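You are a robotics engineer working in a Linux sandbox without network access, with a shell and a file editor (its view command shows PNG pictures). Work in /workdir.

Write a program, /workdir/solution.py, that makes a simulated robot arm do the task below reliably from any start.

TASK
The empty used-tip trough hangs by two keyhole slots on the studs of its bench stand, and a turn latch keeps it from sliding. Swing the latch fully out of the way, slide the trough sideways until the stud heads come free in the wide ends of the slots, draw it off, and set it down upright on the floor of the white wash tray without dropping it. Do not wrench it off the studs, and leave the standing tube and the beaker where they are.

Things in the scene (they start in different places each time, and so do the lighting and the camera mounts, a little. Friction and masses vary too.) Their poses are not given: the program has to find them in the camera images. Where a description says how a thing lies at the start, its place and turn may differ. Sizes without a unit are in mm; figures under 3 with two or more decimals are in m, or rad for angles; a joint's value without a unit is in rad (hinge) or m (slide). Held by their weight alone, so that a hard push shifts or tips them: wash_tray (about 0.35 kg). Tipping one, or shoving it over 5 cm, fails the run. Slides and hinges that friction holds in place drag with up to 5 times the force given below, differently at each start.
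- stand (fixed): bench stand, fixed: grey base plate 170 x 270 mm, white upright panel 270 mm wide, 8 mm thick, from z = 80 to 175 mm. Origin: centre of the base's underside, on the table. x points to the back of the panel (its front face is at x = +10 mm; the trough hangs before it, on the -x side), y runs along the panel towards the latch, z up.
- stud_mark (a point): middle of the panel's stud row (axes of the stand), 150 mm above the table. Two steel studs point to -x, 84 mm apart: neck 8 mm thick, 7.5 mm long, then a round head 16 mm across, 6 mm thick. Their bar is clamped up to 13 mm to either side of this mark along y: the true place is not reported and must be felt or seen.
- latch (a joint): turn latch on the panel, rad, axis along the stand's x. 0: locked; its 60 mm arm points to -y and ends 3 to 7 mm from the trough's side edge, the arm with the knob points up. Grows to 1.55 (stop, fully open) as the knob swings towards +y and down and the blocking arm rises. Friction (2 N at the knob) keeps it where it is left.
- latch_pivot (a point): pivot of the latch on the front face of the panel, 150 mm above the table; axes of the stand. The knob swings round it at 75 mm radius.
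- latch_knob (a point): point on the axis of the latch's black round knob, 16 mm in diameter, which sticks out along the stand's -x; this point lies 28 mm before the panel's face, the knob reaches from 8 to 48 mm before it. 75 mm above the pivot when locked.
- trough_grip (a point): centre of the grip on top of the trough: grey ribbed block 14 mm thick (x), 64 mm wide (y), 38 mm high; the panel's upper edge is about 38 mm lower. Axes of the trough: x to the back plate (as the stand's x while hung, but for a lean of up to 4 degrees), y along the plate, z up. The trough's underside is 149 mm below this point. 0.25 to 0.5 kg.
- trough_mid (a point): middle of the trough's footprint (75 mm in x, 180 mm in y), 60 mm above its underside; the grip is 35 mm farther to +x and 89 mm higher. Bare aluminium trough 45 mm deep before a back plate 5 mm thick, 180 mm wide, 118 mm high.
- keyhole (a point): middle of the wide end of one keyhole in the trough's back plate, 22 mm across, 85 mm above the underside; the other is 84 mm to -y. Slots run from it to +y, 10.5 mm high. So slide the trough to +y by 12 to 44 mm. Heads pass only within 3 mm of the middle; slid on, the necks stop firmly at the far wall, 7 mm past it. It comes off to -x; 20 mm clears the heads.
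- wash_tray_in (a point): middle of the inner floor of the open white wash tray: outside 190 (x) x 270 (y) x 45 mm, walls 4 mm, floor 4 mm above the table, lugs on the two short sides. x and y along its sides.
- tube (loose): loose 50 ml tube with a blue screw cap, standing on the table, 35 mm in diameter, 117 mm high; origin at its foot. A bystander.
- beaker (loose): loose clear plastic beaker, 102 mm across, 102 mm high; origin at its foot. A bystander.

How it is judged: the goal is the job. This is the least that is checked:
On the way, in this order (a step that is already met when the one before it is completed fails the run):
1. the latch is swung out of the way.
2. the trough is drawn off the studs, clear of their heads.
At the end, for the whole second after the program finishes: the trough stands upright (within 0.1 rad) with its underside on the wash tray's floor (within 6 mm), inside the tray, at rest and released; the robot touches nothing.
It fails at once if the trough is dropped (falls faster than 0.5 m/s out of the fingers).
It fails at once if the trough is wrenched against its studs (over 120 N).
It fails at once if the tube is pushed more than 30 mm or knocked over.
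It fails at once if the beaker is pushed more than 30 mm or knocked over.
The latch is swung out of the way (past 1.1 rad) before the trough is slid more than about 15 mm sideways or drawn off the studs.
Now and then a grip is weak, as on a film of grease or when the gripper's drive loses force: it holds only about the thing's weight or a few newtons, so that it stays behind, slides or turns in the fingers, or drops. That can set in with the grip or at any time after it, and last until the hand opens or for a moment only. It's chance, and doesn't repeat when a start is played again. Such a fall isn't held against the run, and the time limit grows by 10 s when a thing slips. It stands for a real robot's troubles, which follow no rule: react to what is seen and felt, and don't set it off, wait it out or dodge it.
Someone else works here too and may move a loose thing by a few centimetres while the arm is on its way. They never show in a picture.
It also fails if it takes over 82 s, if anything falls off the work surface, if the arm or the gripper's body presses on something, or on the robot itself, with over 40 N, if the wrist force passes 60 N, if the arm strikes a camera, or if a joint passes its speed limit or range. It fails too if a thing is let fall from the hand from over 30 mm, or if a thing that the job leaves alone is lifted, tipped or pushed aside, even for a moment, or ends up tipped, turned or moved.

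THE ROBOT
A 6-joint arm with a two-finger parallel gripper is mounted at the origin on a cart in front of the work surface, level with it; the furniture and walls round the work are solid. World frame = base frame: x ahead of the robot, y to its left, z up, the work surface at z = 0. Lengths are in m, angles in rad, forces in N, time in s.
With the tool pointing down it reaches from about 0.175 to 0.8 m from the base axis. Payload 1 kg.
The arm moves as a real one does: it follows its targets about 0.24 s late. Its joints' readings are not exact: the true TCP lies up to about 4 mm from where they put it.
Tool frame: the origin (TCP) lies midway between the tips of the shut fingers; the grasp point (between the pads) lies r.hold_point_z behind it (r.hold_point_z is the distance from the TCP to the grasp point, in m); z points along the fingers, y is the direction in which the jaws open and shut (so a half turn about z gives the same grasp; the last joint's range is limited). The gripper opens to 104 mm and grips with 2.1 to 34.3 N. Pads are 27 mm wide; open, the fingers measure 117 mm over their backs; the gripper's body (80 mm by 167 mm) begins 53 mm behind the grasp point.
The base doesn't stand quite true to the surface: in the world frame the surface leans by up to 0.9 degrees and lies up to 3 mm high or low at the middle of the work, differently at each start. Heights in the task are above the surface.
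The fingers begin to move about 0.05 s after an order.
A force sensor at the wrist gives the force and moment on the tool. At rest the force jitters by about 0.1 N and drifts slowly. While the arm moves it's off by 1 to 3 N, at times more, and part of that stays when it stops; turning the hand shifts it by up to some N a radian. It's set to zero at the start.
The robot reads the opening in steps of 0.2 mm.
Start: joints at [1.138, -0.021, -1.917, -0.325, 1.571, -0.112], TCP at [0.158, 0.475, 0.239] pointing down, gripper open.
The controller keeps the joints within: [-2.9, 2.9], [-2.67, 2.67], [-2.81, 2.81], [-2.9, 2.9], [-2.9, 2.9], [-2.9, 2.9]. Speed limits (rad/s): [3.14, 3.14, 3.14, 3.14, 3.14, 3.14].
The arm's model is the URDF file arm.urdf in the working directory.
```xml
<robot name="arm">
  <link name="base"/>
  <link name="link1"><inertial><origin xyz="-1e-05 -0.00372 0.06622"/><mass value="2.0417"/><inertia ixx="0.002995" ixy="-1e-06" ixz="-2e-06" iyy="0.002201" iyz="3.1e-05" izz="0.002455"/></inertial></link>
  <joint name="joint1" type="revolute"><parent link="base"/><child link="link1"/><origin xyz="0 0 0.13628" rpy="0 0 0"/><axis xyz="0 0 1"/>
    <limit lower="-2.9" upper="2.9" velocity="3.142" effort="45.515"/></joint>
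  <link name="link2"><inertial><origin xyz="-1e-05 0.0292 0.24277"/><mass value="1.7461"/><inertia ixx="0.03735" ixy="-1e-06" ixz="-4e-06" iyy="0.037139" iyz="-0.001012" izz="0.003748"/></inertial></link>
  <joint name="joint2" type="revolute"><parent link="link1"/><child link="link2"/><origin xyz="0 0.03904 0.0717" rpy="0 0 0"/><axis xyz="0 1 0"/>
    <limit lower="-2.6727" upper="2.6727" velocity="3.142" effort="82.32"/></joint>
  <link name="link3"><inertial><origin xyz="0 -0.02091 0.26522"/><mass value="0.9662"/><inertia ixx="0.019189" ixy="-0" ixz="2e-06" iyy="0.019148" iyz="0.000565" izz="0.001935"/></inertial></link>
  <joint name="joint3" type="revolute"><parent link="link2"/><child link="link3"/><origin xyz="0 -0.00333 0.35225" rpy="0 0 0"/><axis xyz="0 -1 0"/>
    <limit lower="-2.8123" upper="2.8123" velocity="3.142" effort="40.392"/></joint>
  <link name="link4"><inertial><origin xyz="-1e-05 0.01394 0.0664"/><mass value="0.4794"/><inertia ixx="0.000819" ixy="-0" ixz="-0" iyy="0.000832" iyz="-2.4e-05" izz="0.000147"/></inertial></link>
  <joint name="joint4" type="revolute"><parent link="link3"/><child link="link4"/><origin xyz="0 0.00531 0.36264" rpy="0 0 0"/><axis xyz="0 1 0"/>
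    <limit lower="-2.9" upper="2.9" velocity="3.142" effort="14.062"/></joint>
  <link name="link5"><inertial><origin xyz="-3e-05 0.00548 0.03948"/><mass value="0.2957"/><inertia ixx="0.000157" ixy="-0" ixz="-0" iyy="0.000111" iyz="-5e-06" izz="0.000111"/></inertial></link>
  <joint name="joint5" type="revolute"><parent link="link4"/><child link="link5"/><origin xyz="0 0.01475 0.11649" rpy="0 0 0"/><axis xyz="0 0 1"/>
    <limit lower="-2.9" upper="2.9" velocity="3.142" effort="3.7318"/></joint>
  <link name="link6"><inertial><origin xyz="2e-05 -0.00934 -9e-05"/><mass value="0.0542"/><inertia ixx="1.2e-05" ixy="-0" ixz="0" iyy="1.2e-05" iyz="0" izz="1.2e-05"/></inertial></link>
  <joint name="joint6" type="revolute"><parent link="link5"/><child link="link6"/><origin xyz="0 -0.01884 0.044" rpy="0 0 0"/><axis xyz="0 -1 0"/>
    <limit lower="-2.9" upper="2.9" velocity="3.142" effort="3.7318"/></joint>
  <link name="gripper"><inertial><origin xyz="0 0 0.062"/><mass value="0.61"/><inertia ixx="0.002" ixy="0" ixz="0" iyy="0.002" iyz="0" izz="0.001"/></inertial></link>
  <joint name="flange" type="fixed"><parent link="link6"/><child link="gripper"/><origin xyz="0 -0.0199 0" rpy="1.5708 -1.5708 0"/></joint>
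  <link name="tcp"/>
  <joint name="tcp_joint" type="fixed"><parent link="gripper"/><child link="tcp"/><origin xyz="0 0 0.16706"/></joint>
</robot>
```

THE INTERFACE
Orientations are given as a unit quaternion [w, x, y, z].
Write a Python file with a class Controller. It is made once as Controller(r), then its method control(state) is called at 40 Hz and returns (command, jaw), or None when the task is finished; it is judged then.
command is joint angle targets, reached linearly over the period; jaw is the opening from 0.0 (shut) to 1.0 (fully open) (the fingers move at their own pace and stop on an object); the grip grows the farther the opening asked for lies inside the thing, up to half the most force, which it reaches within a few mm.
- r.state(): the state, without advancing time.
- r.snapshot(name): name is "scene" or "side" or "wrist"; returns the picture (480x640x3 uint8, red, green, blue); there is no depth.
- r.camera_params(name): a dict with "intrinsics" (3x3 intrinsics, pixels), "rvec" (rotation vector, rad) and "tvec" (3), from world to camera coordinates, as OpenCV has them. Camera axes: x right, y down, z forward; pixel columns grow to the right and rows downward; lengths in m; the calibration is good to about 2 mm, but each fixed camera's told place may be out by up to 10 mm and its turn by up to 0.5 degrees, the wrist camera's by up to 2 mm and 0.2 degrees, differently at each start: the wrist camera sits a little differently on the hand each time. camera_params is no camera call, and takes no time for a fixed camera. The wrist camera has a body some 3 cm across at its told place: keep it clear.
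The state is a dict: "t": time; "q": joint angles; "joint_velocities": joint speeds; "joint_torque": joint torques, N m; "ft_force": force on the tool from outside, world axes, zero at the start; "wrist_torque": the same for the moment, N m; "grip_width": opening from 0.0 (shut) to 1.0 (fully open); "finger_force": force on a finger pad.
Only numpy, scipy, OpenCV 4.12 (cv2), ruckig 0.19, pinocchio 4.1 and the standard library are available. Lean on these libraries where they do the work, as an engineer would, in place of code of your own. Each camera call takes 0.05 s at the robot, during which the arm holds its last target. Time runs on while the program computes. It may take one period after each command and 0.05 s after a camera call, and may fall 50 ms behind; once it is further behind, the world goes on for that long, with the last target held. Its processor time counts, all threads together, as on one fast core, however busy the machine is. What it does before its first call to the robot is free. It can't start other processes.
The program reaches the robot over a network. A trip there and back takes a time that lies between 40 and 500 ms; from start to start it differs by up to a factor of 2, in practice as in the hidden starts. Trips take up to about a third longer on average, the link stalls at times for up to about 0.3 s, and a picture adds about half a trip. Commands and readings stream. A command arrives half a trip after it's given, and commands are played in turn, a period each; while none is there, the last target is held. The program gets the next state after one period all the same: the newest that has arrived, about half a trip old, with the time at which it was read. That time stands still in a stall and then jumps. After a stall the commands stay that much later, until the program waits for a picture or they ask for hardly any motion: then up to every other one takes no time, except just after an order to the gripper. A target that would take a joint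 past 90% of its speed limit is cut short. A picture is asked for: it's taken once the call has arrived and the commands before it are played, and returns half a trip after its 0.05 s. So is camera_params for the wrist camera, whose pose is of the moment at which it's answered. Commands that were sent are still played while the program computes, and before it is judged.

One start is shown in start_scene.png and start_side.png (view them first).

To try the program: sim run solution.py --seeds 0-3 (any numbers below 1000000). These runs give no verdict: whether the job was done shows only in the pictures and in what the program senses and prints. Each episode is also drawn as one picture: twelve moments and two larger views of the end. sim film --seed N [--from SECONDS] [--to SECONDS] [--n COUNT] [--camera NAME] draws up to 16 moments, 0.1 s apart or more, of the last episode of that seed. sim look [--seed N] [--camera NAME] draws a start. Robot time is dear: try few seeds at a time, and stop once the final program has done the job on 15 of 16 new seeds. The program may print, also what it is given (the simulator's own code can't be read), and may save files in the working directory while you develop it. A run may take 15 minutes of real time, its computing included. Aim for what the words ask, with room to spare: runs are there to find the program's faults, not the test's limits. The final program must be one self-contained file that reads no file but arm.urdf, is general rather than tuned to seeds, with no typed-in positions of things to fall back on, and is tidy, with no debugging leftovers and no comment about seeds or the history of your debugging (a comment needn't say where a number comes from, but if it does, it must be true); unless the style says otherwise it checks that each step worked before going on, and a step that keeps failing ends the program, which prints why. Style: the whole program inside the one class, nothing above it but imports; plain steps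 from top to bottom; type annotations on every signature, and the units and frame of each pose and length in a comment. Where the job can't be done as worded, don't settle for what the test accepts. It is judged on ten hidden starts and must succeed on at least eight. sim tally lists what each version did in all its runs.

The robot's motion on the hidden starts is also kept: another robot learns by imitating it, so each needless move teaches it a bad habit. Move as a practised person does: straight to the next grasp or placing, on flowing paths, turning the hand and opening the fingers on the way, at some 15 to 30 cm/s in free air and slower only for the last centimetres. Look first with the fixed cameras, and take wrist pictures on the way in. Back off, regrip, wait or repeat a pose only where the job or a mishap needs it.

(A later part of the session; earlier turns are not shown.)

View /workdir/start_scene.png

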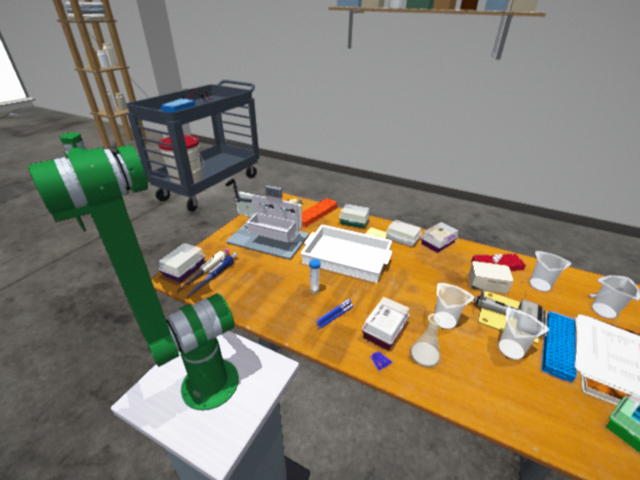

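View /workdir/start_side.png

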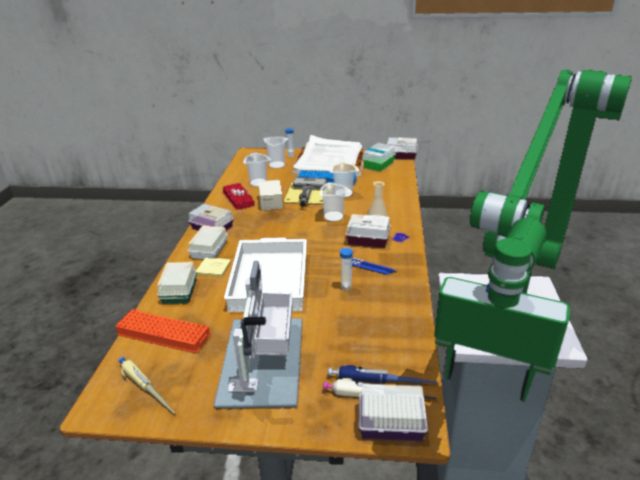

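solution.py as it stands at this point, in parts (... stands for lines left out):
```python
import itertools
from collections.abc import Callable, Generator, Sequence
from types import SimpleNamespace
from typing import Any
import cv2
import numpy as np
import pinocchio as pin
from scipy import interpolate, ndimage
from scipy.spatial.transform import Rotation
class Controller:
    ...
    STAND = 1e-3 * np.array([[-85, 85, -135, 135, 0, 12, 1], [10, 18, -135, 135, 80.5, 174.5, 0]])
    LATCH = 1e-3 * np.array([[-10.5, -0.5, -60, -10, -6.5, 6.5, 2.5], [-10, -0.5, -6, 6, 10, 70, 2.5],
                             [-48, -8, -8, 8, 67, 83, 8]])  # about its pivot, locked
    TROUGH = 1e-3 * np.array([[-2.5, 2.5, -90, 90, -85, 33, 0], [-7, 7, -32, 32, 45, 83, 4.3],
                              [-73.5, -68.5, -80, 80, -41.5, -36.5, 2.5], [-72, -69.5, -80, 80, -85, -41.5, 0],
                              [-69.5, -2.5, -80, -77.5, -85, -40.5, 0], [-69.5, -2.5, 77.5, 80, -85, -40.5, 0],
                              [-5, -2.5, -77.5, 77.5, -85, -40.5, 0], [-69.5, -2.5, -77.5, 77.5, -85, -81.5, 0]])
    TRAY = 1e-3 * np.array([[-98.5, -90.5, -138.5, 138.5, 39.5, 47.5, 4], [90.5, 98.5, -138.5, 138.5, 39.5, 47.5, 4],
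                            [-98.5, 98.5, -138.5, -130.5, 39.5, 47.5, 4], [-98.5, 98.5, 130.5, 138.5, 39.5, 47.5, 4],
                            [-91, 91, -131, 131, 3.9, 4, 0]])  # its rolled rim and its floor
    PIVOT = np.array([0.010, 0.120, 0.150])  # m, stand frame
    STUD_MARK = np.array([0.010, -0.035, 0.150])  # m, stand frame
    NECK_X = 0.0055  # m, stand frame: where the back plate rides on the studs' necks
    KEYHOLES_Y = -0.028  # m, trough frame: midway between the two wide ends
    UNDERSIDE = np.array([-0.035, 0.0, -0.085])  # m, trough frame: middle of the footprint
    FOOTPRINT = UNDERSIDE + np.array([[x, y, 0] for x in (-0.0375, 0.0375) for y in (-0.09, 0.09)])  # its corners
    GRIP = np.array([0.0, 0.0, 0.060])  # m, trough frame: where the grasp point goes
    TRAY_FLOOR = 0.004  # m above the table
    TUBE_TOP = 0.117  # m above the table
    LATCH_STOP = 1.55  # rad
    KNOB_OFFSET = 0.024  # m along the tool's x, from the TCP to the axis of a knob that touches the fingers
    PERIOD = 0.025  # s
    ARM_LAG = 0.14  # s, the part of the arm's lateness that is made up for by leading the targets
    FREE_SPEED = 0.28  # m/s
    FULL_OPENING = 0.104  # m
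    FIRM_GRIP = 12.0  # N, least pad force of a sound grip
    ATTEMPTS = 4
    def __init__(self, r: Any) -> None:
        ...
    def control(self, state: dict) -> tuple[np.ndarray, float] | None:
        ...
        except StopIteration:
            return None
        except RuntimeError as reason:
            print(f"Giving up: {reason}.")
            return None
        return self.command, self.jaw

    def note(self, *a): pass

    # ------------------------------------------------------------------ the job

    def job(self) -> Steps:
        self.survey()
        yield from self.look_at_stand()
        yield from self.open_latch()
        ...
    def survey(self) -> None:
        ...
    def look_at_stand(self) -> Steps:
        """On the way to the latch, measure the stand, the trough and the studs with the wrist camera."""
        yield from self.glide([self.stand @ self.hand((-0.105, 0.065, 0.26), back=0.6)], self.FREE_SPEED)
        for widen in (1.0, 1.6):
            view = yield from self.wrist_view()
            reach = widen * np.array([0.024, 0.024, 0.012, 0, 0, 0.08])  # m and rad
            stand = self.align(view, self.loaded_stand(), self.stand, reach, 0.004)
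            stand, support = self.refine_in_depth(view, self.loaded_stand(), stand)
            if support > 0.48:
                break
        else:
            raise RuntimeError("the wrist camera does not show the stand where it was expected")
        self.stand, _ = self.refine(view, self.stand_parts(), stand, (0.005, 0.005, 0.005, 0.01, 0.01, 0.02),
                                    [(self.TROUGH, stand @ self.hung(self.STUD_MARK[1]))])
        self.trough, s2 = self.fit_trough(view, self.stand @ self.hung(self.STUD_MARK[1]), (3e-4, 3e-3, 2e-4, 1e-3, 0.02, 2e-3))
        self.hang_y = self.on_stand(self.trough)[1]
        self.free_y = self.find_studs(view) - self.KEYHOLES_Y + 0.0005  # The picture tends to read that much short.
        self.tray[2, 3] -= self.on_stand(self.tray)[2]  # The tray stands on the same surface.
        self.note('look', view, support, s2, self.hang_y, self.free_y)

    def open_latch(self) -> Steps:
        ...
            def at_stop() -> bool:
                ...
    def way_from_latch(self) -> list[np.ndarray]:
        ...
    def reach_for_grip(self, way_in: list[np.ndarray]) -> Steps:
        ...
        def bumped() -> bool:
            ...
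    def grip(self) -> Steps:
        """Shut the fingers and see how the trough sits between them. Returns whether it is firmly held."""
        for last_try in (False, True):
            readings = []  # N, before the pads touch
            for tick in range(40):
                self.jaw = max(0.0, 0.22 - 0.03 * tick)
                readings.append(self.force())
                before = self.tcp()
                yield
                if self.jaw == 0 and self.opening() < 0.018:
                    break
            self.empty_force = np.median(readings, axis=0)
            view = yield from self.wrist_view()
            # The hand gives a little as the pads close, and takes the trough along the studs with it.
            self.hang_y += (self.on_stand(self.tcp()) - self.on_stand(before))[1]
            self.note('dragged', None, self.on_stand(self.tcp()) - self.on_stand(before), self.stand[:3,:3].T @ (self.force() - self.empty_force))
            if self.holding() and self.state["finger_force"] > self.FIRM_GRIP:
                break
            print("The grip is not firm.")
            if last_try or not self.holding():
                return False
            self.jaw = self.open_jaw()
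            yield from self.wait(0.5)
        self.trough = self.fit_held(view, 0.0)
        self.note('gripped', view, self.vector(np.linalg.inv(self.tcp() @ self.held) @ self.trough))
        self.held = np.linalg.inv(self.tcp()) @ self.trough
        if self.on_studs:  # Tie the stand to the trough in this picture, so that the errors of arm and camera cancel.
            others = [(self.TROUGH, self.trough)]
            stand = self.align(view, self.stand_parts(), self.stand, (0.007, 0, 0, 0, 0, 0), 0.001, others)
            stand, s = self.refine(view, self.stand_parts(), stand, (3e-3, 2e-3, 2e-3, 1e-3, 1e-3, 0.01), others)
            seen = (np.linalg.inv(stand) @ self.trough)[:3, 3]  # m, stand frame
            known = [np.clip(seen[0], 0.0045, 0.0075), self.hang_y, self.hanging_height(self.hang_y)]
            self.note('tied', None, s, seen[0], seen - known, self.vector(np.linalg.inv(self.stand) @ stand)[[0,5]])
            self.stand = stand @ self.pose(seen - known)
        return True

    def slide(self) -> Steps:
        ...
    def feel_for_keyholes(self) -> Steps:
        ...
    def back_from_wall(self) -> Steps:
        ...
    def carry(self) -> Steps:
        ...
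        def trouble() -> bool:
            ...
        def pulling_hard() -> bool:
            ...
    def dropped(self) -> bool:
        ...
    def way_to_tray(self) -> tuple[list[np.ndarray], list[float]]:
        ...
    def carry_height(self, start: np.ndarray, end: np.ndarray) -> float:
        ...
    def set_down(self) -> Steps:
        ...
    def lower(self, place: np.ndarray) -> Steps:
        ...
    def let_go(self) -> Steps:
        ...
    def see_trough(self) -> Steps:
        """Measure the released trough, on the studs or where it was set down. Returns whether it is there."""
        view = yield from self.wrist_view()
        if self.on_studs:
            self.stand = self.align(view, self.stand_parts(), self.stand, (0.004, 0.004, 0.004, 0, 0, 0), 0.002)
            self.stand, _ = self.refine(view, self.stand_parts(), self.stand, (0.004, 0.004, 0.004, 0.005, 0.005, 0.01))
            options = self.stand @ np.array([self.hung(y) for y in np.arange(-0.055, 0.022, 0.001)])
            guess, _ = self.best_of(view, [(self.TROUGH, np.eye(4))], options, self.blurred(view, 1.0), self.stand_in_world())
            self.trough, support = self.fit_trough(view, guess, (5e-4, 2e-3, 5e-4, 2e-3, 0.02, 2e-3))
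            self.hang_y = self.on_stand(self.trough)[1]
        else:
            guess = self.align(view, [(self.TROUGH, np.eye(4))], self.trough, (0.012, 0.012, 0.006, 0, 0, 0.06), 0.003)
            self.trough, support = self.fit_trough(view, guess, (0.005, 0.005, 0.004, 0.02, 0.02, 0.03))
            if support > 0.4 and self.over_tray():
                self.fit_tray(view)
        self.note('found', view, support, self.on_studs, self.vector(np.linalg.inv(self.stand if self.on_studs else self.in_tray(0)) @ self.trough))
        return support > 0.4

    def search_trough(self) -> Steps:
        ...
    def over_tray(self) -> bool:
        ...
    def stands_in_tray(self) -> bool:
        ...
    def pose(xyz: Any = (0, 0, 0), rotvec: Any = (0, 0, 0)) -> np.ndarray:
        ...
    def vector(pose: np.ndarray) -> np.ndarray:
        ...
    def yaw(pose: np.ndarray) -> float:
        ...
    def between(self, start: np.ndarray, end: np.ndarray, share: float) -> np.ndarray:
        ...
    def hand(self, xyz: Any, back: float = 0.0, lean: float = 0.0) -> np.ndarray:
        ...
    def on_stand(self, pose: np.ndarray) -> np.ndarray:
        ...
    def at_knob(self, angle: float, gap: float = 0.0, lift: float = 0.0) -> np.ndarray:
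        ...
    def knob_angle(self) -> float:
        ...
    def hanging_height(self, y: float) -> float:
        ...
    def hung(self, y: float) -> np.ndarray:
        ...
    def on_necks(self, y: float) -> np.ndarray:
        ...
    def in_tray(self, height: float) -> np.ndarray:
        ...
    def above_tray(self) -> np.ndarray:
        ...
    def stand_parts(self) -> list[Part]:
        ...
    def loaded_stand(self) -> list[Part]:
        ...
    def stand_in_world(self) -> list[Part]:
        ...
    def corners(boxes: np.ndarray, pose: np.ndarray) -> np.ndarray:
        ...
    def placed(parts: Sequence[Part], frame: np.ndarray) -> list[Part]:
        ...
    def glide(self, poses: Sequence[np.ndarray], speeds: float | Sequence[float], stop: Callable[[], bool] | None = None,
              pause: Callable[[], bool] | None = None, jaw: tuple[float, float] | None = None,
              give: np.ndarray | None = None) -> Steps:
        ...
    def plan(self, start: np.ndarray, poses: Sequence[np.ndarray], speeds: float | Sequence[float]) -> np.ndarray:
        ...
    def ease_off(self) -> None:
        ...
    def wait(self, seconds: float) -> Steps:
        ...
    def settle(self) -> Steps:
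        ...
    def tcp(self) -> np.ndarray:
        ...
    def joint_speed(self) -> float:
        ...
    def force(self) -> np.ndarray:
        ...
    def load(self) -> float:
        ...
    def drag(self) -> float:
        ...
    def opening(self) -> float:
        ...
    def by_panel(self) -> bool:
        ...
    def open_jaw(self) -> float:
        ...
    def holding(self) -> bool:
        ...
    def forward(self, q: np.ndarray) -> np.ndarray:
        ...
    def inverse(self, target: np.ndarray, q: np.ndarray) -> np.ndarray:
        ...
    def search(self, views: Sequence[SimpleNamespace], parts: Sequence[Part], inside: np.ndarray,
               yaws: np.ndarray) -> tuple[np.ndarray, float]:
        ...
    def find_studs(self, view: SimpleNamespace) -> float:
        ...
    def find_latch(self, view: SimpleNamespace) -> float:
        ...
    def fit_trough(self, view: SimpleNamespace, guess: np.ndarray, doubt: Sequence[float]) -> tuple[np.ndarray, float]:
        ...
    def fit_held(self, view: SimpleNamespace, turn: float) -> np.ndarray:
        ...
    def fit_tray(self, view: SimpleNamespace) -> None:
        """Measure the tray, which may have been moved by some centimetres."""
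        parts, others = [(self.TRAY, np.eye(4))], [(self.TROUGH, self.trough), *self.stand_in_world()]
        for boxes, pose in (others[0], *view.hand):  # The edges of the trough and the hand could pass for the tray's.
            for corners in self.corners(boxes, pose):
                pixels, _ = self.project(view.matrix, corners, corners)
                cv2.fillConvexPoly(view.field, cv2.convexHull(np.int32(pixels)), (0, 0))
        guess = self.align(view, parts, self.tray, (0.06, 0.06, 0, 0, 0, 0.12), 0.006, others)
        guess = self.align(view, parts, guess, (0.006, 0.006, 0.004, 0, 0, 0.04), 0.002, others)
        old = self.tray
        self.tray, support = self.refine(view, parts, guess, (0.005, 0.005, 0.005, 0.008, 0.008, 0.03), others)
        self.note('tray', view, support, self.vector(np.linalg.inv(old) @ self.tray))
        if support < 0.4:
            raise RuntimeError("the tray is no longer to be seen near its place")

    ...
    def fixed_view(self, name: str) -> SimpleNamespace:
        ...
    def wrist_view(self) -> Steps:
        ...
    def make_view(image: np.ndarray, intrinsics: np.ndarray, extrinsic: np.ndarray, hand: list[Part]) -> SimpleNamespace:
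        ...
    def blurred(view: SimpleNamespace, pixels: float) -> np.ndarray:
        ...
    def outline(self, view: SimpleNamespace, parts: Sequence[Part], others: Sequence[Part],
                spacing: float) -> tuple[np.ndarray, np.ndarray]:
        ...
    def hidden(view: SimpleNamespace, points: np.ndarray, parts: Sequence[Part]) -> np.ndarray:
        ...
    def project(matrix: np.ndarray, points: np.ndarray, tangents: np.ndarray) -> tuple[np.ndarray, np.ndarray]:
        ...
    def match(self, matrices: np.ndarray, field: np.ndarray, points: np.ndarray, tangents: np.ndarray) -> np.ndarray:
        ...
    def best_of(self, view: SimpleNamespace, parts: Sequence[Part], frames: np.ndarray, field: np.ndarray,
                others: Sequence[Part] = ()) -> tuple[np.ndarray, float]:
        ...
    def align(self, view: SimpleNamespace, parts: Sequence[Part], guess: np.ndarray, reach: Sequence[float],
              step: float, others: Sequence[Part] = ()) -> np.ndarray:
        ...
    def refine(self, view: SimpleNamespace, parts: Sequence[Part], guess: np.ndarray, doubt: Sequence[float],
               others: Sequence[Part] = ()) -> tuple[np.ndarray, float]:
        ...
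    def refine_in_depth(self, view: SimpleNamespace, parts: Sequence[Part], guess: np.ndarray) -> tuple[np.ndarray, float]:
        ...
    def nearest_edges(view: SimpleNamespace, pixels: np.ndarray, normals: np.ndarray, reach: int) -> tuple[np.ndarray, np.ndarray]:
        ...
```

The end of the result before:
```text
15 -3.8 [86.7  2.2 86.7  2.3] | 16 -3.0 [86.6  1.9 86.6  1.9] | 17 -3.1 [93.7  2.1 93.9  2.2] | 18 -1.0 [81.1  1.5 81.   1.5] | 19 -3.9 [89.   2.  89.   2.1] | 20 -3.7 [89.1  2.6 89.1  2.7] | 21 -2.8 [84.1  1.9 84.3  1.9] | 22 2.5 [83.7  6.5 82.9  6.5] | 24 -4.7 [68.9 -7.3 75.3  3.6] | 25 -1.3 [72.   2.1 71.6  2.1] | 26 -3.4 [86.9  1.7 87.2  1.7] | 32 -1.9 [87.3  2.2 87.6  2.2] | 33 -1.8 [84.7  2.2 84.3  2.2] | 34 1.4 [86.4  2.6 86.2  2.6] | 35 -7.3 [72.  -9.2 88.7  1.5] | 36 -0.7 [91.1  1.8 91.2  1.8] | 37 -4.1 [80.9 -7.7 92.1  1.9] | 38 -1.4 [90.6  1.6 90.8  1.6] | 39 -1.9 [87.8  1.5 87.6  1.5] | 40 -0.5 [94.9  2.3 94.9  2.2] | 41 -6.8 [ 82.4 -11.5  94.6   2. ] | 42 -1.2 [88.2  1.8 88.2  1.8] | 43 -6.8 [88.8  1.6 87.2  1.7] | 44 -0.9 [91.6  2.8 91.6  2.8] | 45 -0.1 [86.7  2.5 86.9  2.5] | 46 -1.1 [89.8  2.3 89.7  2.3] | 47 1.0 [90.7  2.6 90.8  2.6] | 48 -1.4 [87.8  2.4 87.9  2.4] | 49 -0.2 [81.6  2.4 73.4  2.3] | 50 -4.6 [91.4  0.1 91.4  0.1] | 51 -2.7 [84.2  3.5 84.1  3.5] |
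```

```bash
cd /workdir; python3 - <<'E'
exec(open('dev/ed.py').read())
rep("""        self.tray[2, 3] -= self.on_stand(self.tray)[2]  # The tray stands on the same surface.
""","""        # The tray stands on the same surface. A guess on the high side keeps its fit off the rim's inner edge.
        self.tray[2, 3] += 0.004 - self.on_stand(self.tray)[2]
""")
save();open('dev/v_notes.py','w').write(s)
import re
s=s.replace("    def note(self, *a): pass\n\n","")
s=re.sub(r"^ *self\.note\(.*\n","",s,flags=re.M)
rep("self.trough, s2 = ","self.trough, _ = ");rep("stand, s = self.refine","stand, _ = self.refine");rep("        old = self.tray\n","")
save()
E
sed -n 1,470p solution.py; awk 'length>120{print FILENAME":"NR": "length}' solution.py | wc -l
```

```text
import itertools
from collections.abc import Callable, Generator, Sequence
from types import SimpleNamespace
from typing import Any

import cv2
import numpy as np
import pinocchio as pin
from scipy import interpolate, ndimage
from scipy.spatial.transform import Rotation


class Controller:
    """Opens the latch, unhooks the trough and stands it in the wash tray.

    Lengths are in m, angles in rad, forces in N and times in s. A pose is a 4x4 matrix, in the
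    world frame unless a comment says otherwise. The frames of the things are:
      stand   as in the task: middle of the base's underside, x to the back, y to the latch;
      trough  middle of the back plate at the height of the slots, axes as in the task;
      tray    middle of its underside, y along the long sides.
    The steps are generators that yield once per control period.
    """

    Part = tuple[np.ndarray, np.ndarray]  # boxes, and the pose of the frame they are given in
    Steps = Generator[None, None, Any]

    # Shapes in their own frames. A row is a box: x, y and z range and edge radius, written in mm.
    STAND = 1e-3 * np.array([[-85, 85, -135, 135, 0, 12, 1], [10, 18, -135, 135, 80.5, 174.5, 0]])
    LATCH = 1e-3 * np.array([[-10.5, -0.5, -60, -10, -6.5, 6.5, 2.5], [-10, -0.5, -6, 6, 10, 70, 2.5],
                             [-48, -8, -8, 8, 67, 83, 8]])  # about its pivot, locked
    TROUGH = 1e-3 * np.array([[-2.5, 2.5, -90, 90, -85, 33, 0], [-7, 7, -32, 32, 45, 83, 4.3],
                              [-73.5, -68.5, -80, 80, -41.5, -36.5, 2.5], [-72, -69.5, -80, 80, -85, -41.5, 0],
                              [-69.5, -2.5, -80, -77.5, -85, -40.5, 0], [-69.5, -2.5, 77.5, 80, -85, -40.5, 0],
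                              [-5, -2.5, -77.5, 77.5, -85, -40.5, 0], [-69.5, -2.5, -77.5, 77.5, -85, -81.5, 0]])
    TRAY = 1e-3 * np.array([[-98.5, -90.5, -138.5, 138.5, 39.5, 47.5, 4], [90.5, 98.5, -138.5, 138.5, 39.5, 47.5, 4],
                            [-98.5, 98.5, -138.5, -130.5, 39.5, 47.5, 4], [-98.5, 98.5, 130.5, 138.5, 39.5, 47.5, 4],
                            [-91, 91, -131, 131, 3.9, 4, 0]])  # its rolled rim and its floor

    PIVOT = np.array([0.010, 0.120, 0.150])  # m, stand frame
    STUD_MARK = np.array([0.010, -0.035, 0.150])  # m, stand frame
    NECK_X = 0.0055  # m, stand frame: where the back plate rides on the studs' necks
    KEYHOLES_Y = -0.028  # m, trough frame: midway between the two wide ends
    UNDERSIDE = np.array([-0.035, 0.0, -0.085])  # m, trough frame: middle of the footprint
    FOOTPRINT = UNDERSIDE + np.array([[x, y, 0] for x in (-0.0375, 0.0375) for y in (-0.09, 0.09)])  # its corners
    GRIP = np.array([0.0, 0.0, 0.060])  # m, trough frame: where the grasp point goes
    TRAY_FLOOR = 0.004  # m above the table
    TUBE_TOP = 0.117  # m above the table
    LATCH_STOP = 1.55  # rad
    KNOB_OFFSET = 0.024  # m along the tool's x, from the TCP to the axis of a knob that touches the fingers

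    PERIOD = 0.025  # s
    ARM_LAG = 0.14  # s, the part of the arm's lateness that is made up for by leading the targets
    FREE_SPEED = 0.28  # m/s
    FULL_OPENING = 0.104  # m
    FIRM_GRIP = 12.0  # N, least pad force of a sound grip
    ATTEMPTS = 4

    def __init__(self, r: Any) -> None:
        cv2.setNumThreads(1)
        self.r = r
        self.model = pin.buildModelFromUrdf("arm.urdf")
        self.data = self.model.createData()
        self.tcp_id = self.model.getFrameId("tcp")
        self.wrist_params = r.camera_params("wrist")
        self.state = r.state()
        self.q = np.array(self.state["q"])  # rad, planned joint angles
        self.command = self.q  # rad, joint targets sent
        self.jaw = 1.0
        self.target = self.tcp()  # planned TCP pose
        self.mount = self.pose(self.wrist_params["tvec"], self.wrist_params["rvec"]) @ self.tcp()  # TCP in camera frame
        self.stand = self.trough = self.tray = np.eye(4)  # poses, once seen
        self.held = np.eye(4)  # pose of the gripped trough in the tool frame
        self.hang_y = 0.0  # m, stand frame: where the trough hangs
        self.free_y = 0.0  # m, stand frame: where its keyholes line up with the stud heads
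        self.latch_angle = 0.0  # rad
        self.on_studs = True
        self.fallen = False
        self.empty_force = np.zeros(3)  # N, world axes: the sensor's reading with nothing in the hand
        self.steps = self.job()

    def control(self, state: dict) -> tuple[np.ndarray, float] | None:
        self.state = state
        try:
            next(self.steps)
        except StopIteration:
            return None
        except RuntimeError as reason:
            print(f"Giving up: {reason}.")
            return None
        return self.command, self.jaw

    # ------------------------------------------------------------------ the job

    def job(self) -> Steps:
        self.survey()
        yield from self.look_at_stand()
        yield from self.open_latch()
        way_in = self.way_from_latch()
        for _ in range(self.ATTEMPTS):
            going = yield from self.reach_for_grip(way_in)
            if going:
                going = yield from self.grip()
            if going and self.on_studs:
                going = yield from self.slide()
            if going:
                going = yield from self.carry()
            if going:
                yield from self.set_down()
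            if not self.fallen:
                yield from self.let_go()
                self.fallen = not (yield from self.see_trough())
            if self.fallen:
                yield from self.search_trough()
            if self.stands_in_tray():
                print("The trough stands in the wash tray.")
                return
            way_in = []
        raise RuntimeError(f"the trough is not in the tray after {self.ATTEMPTS} grips")

    def survey(self) -> None:
        """Find the stand and the tray roughly with the fixed cameras."""
        for _ in range(self.ATTEMPTS):
            views = [self.fixed_view("scene"), self.fixed_view("side")]
            # Points inside each thing (m, its own frame), which must look grey or white.
            inside = np.array([[x, y, z] for x, z in ((-0.03, 0.01), (-0.03, 0.09), (0, 0.14)) for y in (-0.07, -0.02, 0.03)])
            self.stand, stand_score = self.search(views, self.loaded_stand(), inside, np.arange(-0.7, 0.71, 0.1))
            inside = np.array([[x, y, 0.02] for x in (-0.06, 0, 0.06) for y in (-0.07, 0, 0.07)])
            self.tray, tray_score = self.search(views, [(self.TRAY, np.eye(4))], inside, np.arange(-1.5, 1.6, 0.1))
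            if min(stand_score, tray_score) > 0.28:
                return
        raise RuntimeError("the fixed cameras do not show the stand and the tray")

    def look_at_stand(self) -> Steps:
        """On the way to the latch, measure the stand, the trough and the studs with the wrist camera."""
        yield from self.glide([self.stand @ self.hand((-0.105, 0.065, 0.26), back=0.6)], self.FREE_SPEED)
        for widen in (1.0, 1.6):
            view = yield from self.wrist_view()
            reach = widen * np.array([0.024, 0.024, 0.012, 0, 0, 0.08])  # m and rad
            stand = self.align(view, self.loaded_stand(), self.stand, reach, 0.004)
            stand, support = self.refine_in_depth(view, self.loaded_stand(), stand)
            if support > 0.48:
                break
        else:
            raise RuntimeError("the wrist camera does not show the stand where it was expected")
        self.stand, _ = self.refine(view, self.stand_parts(), stand, (0.005, 0.005, 0.005, 0.01, 0.01, 0.02),
                                    [(self.TROUGH, stand @ self.hung(self.STUD_MARK[1]))])
        self.trough, _ = self.fit_trough(view, self.stand @ self.hung(self.STUD_MARK[1]), (3e-4, 3e-3, 2e-4, 1e-3, 0.02, 2e-3))
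        self.hang_y = self.on_stand(self.trough)[1]
        self.free_y = self.find_studs(view) - self.KEYHOLES_Y + 0.0005  # The picture tends to read that much short.
        # The tray stands on the same surface. A guess on the high side keeps its fit off the rim's inner edge.
        self.tray[2, 3] += 0.004 - self.on_stand(self.tray)[2]

    def open_latch(self) -> Steps:
        """Push the knob round with the side of the shut fingers until the latch's stop is felt."""
        self.jaw = 0.0
        way_in = []
        for _ in range(self.ATTEMPTS):
            self.empty_force = self.force()
            angles = np.linspace(self.latch_angle, self.LATCH_STOP + 0.18, 16)
            way_in += [self.at_knob(angles[0], 0.016, 0.025), self.at_knob(angles[0], 0.012)]
            speeds = [0.2] * (len(way_in) - 1) + [0.13, *np.interp(angles, [1.2, 1.55], [0.11, 0.03])]
            pushes = []  # (rad, N): where the finger has brought the knob, and against what force

            def at_stop() -> bool:
                angle, push = self.knob_angle(), self.load()
                pushes.append((angle, push))
                drag = max([f for a, f in pushes if 1.25 < a < 1.45], default=np.inf)
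                return push > 35 or (angle > 1.45 and push > drag + 3)

            yield from self.glide(way_in + [self.at_knob(a) for a in angles], speeds, at_stop)
            for _ in range(12):  # The arm is behind its targets: let it catch up.
                if at_stop():
                    break
                yield
            self.ease_off()
            angle, push = pushes[-1]
            if -0.12 < angle - self.LATCH_STOP < 0.17 and push > 4:
                self.latch_angle = self.LATCH_STOP
                return
            # The stop was not felt where it belongs: see where the latch is, and push again from there.
            yield from self.glide([*self.way_from_latch(), self.stand @ self.hand((-0.105, 0.09, 0.26), back=0.6)],
                                  self.FREE_SPEED)
            self.latch_angle = self.find_latch((yield from self.wrist_view()))
            if self.latch_angle > self.LATCH_STOP - 0.1:
                return
            way_in = []
        raise RuntimeError("the latch does not open")

    def way_from_latch(self) -> list[np.ndarray]:
        """TCP poses that lead off the knob without dragging it, and over the raised arm."""
        if self.on_stand(self.target)[2] > 0.25:
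            return []
        over = self.stand @ self.hand((-0.015, 0.13, 0.265), lean=0.25)
        return [self.target @ self.pose((-0.015, 0, 0)), self.target @ self.pose((-0.02, 0, -0.04)), over]

    def reach_for_grip(self, way_in: list[np.ndarray]) -> Steps:
        """Bring the open fingers round the grip block, by way of the given TCP poses. Returns whether they got there."""
        if self.on_studs:  # Aim between where the block leans and where it stands once the fingers swing it upright.
            self.trough = self.stand @ self.pose((self.NECK_X - 0.003, self.hang_y, self.hanging_height(self.hang_y)))
        spot = self.GRIP  # m, trough frame
        if self.by_panel():  # The rear finger must pass between the stud heads.
            studs = self.free_y + self.KEYHOLES_Y + np.array([-0.042, 0.042])  # m, y in the stand frame
            spot = max((self.GRIP + [0, y, 0] for y in (-0.015, 0.015)),
                       key=lambda point: np.abs(self.on_stand(self.trough @ self.pose(point))[1] - studs).min())
        grasp = self.trough @ self.hand(spot) @ self.pose((0, 0, self.r.hold_point_z))
        self.held = np.linalg.inv(grasp) @ self.trough
        if way_in:
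            path = [*way_in, grasp @ self.pose((0.02, 0, -0.055)), grasp]
            speeds = [self.FREE_SPEED] * (len(path) - 1) + [0.08]
        else:  # After a mishap, feel the way down.
            path, speeds = [grasp @ self.pose((0, 0, -h)) for h in (0.07, 0.055, 0.04, 0)], [0.2, 0.1, 0.04, 0.04]
            self.empty_force = self.force()

        def bumped() -> bool:
            return np.linalg.norm((self.tcp() - grasp)[:3, 3]) < 0.06 and self.load() > (12 if way_in else 7)

        if (yield from self.glide(path, speeds, bumped, jaw=(0.5 if way_in else 0.0, self.open_jaw()))):
            return True
        print("The hand met something on its way to the grip.")
        self.ease_off()
        return False

    def grip(self) -> Steps:
        """Shut the fingers and see how the trough sits between them. Returns whether it is firmly held."""
        for last_try in (False, True):
            readings = []  # N, before the pads touch
            for tick in range(40):
                self.jaw = max(0.0, 0.22 - 0.03 * tick)
                readings.append(self.force())
                before = self.tcp()
                yield
                if self.jaw == 0 and self.opening() < 0.018:
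                    break
            self.empty_force = np.median(readings, axis=0)
            view = yield from self.wrist_view()
            # The hand gives a little as the pads close, and takes the trough along the studs with it.
            self.hang_y += (self.on_stand(self.tcp()) - self.on_stand(before))[1]
            if self.holding() and self.state["finger_force"] > self.FIRM_GRIP:
                break
            print("The grip is not firm.")
            if last_try or not self.holding():
                return False
            self.jaw = self.open_jaw()
            yield from self.wait(0.5)
        self.trough = self.fit_held(view, 0.0)
        self.held = np.linalg.inv(self.tcp()) @ self.trough
        if self.on_studs:  # Tie the stand to the trough in this picture, so that the errors of arm and camera cancel.
            others = [(self.TROUGH, self.trough)]
            stand = self.align(view, self.stand_parts(), self.stand, (0.007, 0, 0, 0, 0, 0), 0.001, others)
            stand, _ = self.refine(view, self.stand_parts(), stand, (3e-3, 2e-3, 2e-3, 1e-3, 1e-3, 0.01), others)
            seen = (np.linalg.inv(stand) @ self.trough)[:3, 3]  # m, stand frame
            known = [np.clip(seen[0], 0.0045, 0.0075), self.hang_y, self.hanging_height(self.hang_y)]
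            self.stand = stand @ self.pose(seen - known)
        return True

    def slide(self) -> Steps:
        """Bring the keyholes in line with the stud heads. Returns whether the trough came along."""
        # It starts 1.5 mm high, since the arm sags as it takes the weight.
        start = self.on_necks(self.hang_y + np.clip(self.free_y - self.hang_y, 0, 0.003)) @ self.pose((0, 0, -0.0015))
        end = self.on_necks(self.free_y)
        if (yield from self.glide([start, end], 0.045, lambda: self.drag() > 10, give=self.stand[:3, 0])):
            self.stand[:3, 3] += (self.target - end)[:3, 3]  # what the hand has given way
        else:
            self.ease_off()
        view = yield from self.wrist_view()
        self.trough = self.fit_held(view, 0.09)
        slip = self.vector(np.linalg.inv(self.tcp() @ self.held) @ self.trough)  # m and rad, trough frame
        yield from self.settle()
        if self.drag() > 4.5 or abs(self.on_stand(self.tcp() @ self.held)[1] - self.free_y) > 0.005:
            print("The necks have met the far wall early.")
            yield from self.back_from_wall()
        elif abs(slip[1]) > 0.0025 or abs(slip[2]) > 0.004 or abs(slip[3]) > 0.035:
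            print("The trough slipped in the fingers while sliding.")
            return False
        if self.state["finger_force"] < self.FIRM_GRIP:
            print("The grip has gone weak.")
            return False
        return True

    def feel_for_keyholes(self) -> Steps:
        """Put the trough back on the necks and slide it on until they meet the far wall of the wide ends."""
        yield from self.glide([self.on_necks(self.free_y)], 0.05)
        yield from self.wait(0.3)
        yield from self.settle()
        yield from self.glide([self.on_necks(self.free_y + 0.035)], 0.015, lambda: self.drag() > 4, give=self.stand[:3, 0])
        self.ease_off()
        self.trough = self.fit_held((yield from self.wrist_view()), 0.09)
        yield from self.back_from_wall()

    def back_from_wall(self) -> Steps:
        """With the trough seen against the far wall, 7 mm past the middle, bring it back to the middle."""
        self.held = np.linalg.inv(self.tcp()) @ self.trough
        self.free_y = self.on_stand(self.trough)[1] - 0.007
        yield from self.glide([self.on_necks(self.free_y)], 0.03, give=self.stand[:3, 0])
        yield from self.wait(0.2)
        yield from self.settle()

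    def carry(self) -> Steps:
        """Draw the trough off the studs and take it over the tray. Returns whether it got there in the hand."""
        weak = False

        def trouble() -> bool:
            nonlocal weak
            self.on_studs = self.on_studs and self.on_stand(self.tcp() @ self.held)[0] > self.NECK_X - 0.018
            x, y, _ = self.on_stand(self.target @ self.held)
            over_base = not self.on_studs and -0.03 < x < 0 and abs(y - self.free_y) < 0.005
            weak = over_base and self.state["finger_force"] < self.FIRM_GRIP  # Farther on, the tray is the best place.
            snagged = self.on_studs and (self.force() - self.empty_force) @ self.stand[:3, 0] > 6
            return weak or snagged or not self.holding() or self.load() > 25

        def pulling_hard() -> bool:
            asked, got = (self.NECK_X - self.on_stand(pose @ self.held)[0] for pose in (self.target, self.tcp()))  # m
            return self.on_studs and asked > 0.012 and got < 0.004

        for last_try in (False, True):
            path, speeds = self.way_to_tray()
            if (yield from self.glide(np.array(path) @ np.linalg.inv(self.held), speeds, trouble, pause=pulling_hard)):
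                return True
            if self.dropped():
                return False
            if weak:
                print("The grip has gone weak: standing the trough on the base plate to grip it anew.")
                yield from self.settle()
                base = self.stand @ self.pose((-0.025, self.free_y, self.STAND[0, 5] - self.UNDERSIDE[2]))
                if (yield from self.lower(base)) or self.fallen:
                    return False
            self.ease_off()
            if not self.on_studs:
                raise RuntimeError("the trough ran into something on its way")
            print("The trough catches on the stud heads.")
            if last_try:
                yield from self.glide([self.on_necks(self.free_y)], 0.05)
            else:
                yield from self.feel_for_keyholes()
        return False

    def dropped(self) -> bool:
        """Whether the trough has slipped out of the shut fingers; if so, notes where."""
        if self.opening() < 0.008:
            print("The trough slipped out of the fingers.")
            self.trough, self.fallen = self.tcp() @ self.held, True
        return self.fallen

    def way_to_tray(self) -> tuple[list[np.ndarray], list[float]]:
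        """Poses of the trough, and speeds (m/s): out from the panel, up, across and over the tray."""
        start, end = self.target @ self.held, self.above_tray()
        x, y, _ = self.on_stand(start)
        out = max(0.0, x + 0.019) if abs(y) < 0.24 and x < 0.02 else 0.0  # m, to clear the stud heads
        clear = start.copy()
        clear[:3, 3] -= out * self.stand[:3, 0]
        if self.on_studs:
            path, speeds = [self.between(start, clear, 0.7), clear], [0.028, 0.055]
        else:
            clear[2, 3] += 0.012
            path, speeds = [clear], [0.08]
        rise, over = self.pose(clear[:3, 3], (0, 0, self.yaw(clear))), end.copy()
        rise[2, 3] = over[2, 3] = self.stand[2, 3] + self.carry_height(rise, end) - self.UNDERSIDE[2]
        share = 0.06 / max(0.15, np.linalg.norm(over[:3, 3] - rise[:3, 3]))  # of the way across, for each bend
        path += [self.between(clear, rise, 0.25), rise, self.between(rise, over, share), self.between(rise, over, 1 - share), over, end]
        return path, speeds + [0.15] + [self.FREE_SPEED] * 5

    def carry_height(self, start: np.ndarray, end: np.ndarray) -> float:
        """Height of the underside (m above the table) that clears the stand, and the tube wherever it stands."""
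        top = self.TUBE_TOP
        for share in np.linspace(0, 1, 30):
            pose = np.linalg.inv(self.stand) @ self.between(start, end, share)
            foot = (self.FOOTPRINT @ pose[:3, :3].T + pose[:3, 3])[:, :2]
            for boxes, frame in self.stand_parts():
                for corners in self.corners(boxes, frame):
                    if np.all(foot.min(0) < corners.max(0)[:2] + 0.012) and np.all(foot.max(0) > corners.min(0)[:2] - 0.012):
                        top = max(top, corners[:, 2].max())
        return top + 0.028

    def set_down(self) -> Steps:
        """See where the tray is now and how the trough sits in the hand, then lower it until the floor is felt."""
        for _ in range(self.ATTEMPTS):
            view = yield from self.wrist_view()
            if self.dropped():
                return
            self.trough = self.fit_held(view, 0.3)
            self.held = np.linalg.inv(self.tcp()) @ self.trough
            self.fit_tray(view)
            if (yield from self.lower(self.in_tray(0))) or self.fallen:
                return
            print("The trough met something above the tray's floor.")
            yield from self.glide([self.above_tray() @ np.linalg.inv(self.held)], 0.2)
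        raise RuntimeError("the trough does not go down to the tray's floor")

    def lower(self, place: np.ndarray) -> Steps:
        """Lower the trough to a pose until its weight is taken. Returns whether that happened at the right height."""
        hanging = self.force()[2]  # N, the reading with the trough's weight on it
        for _ in range(self.ATTEMPTS):
            left = (np.linalg.inv(place) @ self.target @ self.held)[2, 3]  # m
            heights = np.minimum([max(0.5 * left, 0.016), 0.014, 0.005, -0.02], left - 0.001 * np.arange(1, 5))  # m
            yield from self.glide(place @ self.pose(np.outer(heights, [0, 0, 1])) @ np.linalg.inv(self.held),
                                  (0.22, 0.14, 0.045, 0.025),
                                  lambda: self.force()[2] - hanging > 4.5 or not self.holding())
            self.ease_off()
            yield from self.wait(0.1)
            if self.force()[2] - hanging > 1.8 or not self.holding():  # A real contact lasts.
                break
        self.trough = self.tcp() @ self.held
        return not self.dropped() and (np.linalg.inv(place) @ self.trough)[2, 3] < 0.015

    def let_go(self) -> Steps:
        """Open the fingers once the trough rests on something, and rise to where the camera sees it."""
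        if self.on_studs and self.holding():
            sink = self.on_stand(self.target @ self.held)[2] - self.hanging_height(self.on_stand(self.trough)[1])
            yield from self.glide([self.target @ self.pose((0, 0, sink + 0.001))], 0.025,
                                  lambda: self.force()[2] - self.empty_force[2] > 1.5)
        self.jaw = self.open_jaw()
        yield from self.wait(0.25)
        look = self.stand @ self.hand((0.004, 0.04, 0.275)) if self.on_studs else self.target @ self.pose((0, 0, -0.08))
        yield from self.glide([self.target @ self.pose((0, 0, -0.045)), look], 0.2, jaw=(0.6, 0.7))

    def see_trough(self) -> Steps:
        """Measure the released trough, on the studs or where it was set down. Returns whether it is there."""
        view = yield from self.wrist_view()
        if self.on_studs:
            self.stand = self.align(view, self.stand_parts(), self.stand, (0.004, 0.004, 0.004, 0, 0, 0), 0.002)
            self.stand, _ = self.refine(view, self.stand_parts(), self.stand, (0.004, 0.004, 0.004, 0.005, 0.005, 0.01))
            options = self.stand @ np.array([self.hung(y) for y in np.arange(-0.055, 0.022, 0.001)])
            guess, _ = self.best_of(view, [(self.TROUGH, np.eye(4))], options, self.blurred(view, 1.0), self.stand_in_world())
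            self.trough, support = self.fit_trough(view, guess, (5e-4, 2e-3, 5e-4, 2e-3, 0.02, 2e-3))
            self.hang_y = self.on_stand(self.trough)[1]
        else:
            guess = self.align(view, [(self.TROUGH, np.eye(4))], self.trough, (0.012, 0.012, 0.006, 0, 0, 0.06), 0.003)
            self.trough, support = self.fit_trough(view, guess, (0.005, 0.005, 0.004, 0.02, 0.02, 0.03))
            if support > 0.4 and self.over_tray():
                self.fit_tray(view)
        return support > 0.4

    def search_trough(self) -> Steps:
        """Look from above for a trough that has fallen and stands, more or less tilted, near where it was last."""
        ground = self.pose((*self.trough[:2, 3], self.stand[2, 3]), (0, 0, self.yaw(self.trough)))
        self.jaw = 1.0
        yield from self.glide([self.target @ self.pose((0, 0, -0.03)), ground @ self.hand((-0.03, 0.05, 0.34))], 0.2)
        view = yield from self.wrist_view()
        parts, others, field = [(self.TROUGH, np.eye(4))], self.stand_in_world(), self.blurred(view, 2.5)
        shifts = self.pose([(x, y, 0) for x in np.linspace(-0.12, 0.12, 41) for y in np.linspace(-0.15, 0.15, 51)])
        dark = cv2.erode(view.grey * (view.tone.mean(2) < np.log(125)), np.ones((5, 5)))
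        guesses = [(self.stand @ self.hung(self.hang_y), 1.0)] if abs(self.on_stand(ground)[1]) < 0.1 else []
        for roll, pitch, yaw in itertools.product(np.linspace(-0.3, 0.3, 7), np.linspace(-0.45, 0.45, 7), np.linspace(-0.48, 0.48, 9)):
            pose = self.pose(rotvec=(0, 0, yaw)) @ self.pose(rotvec=(roll, pitch, 0))
            pose[2, 3] = 0.006 - (self.FOOTPRINT @ pose[2, :3]).min()  # its lowest corner on the table
            options = ground @ shifts @ pose
            pixels, _ = self.project(view.matrix @ options, self.GRIP + [[0, y, 0.02] for y in (-0.024, 0, 0.024)], np.ones((1, 3)))
            grip_seen = cv2.remap(dark, np.float32(pixels), None, cv2.INTER_NEAREST).all(1)
            if grip_seen.any():
                guesses.append(self.best_of(view, parts, options[grip_seen], field))
        fits = [(self.trough, 0.0)]
        for guess, _ in sorted(guesses, key=lambda found: -found[1])[:12]:
            guess = self.align(view, parts, guess, (0.003, 0.003, 0.006, 0.06, 0.06, 0.03), 0.003, others)
            for _ in range(2):
                guess, support = self.fit_trough(view, guess, (0.008, 0.008, 0.008, 0.06, 0.06, 0.06))
            fits.append((guess, support))
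        self.trough, support = max(fits, key=lambda found: found[1])
        if support < 0.65:
            raise RuntimeError("the fallen trough is not to be seen standing with its grip up")
        x, y, z = self.on_stand(self.trough)
        self.fallen, self.on_studs = False, bool(abs(x - self.NECK_X) < 0.01 and z > 0.13)
        self.hang_y = y
        if self.over_tray():
            self.fit_tray(view)

    def over_tray(self) -> bool:
        """Whether the middle of the trough lies within the tray's outline, or could if the tray has been moved."""
        middle = np.linalg.inv(self.tray) @ self.trough @ np.r_[self.UNDERSIDE, 1]  # m, tray frame
        return bool(np.all(np.abs(middle[:2]) < 0.09))

24
```

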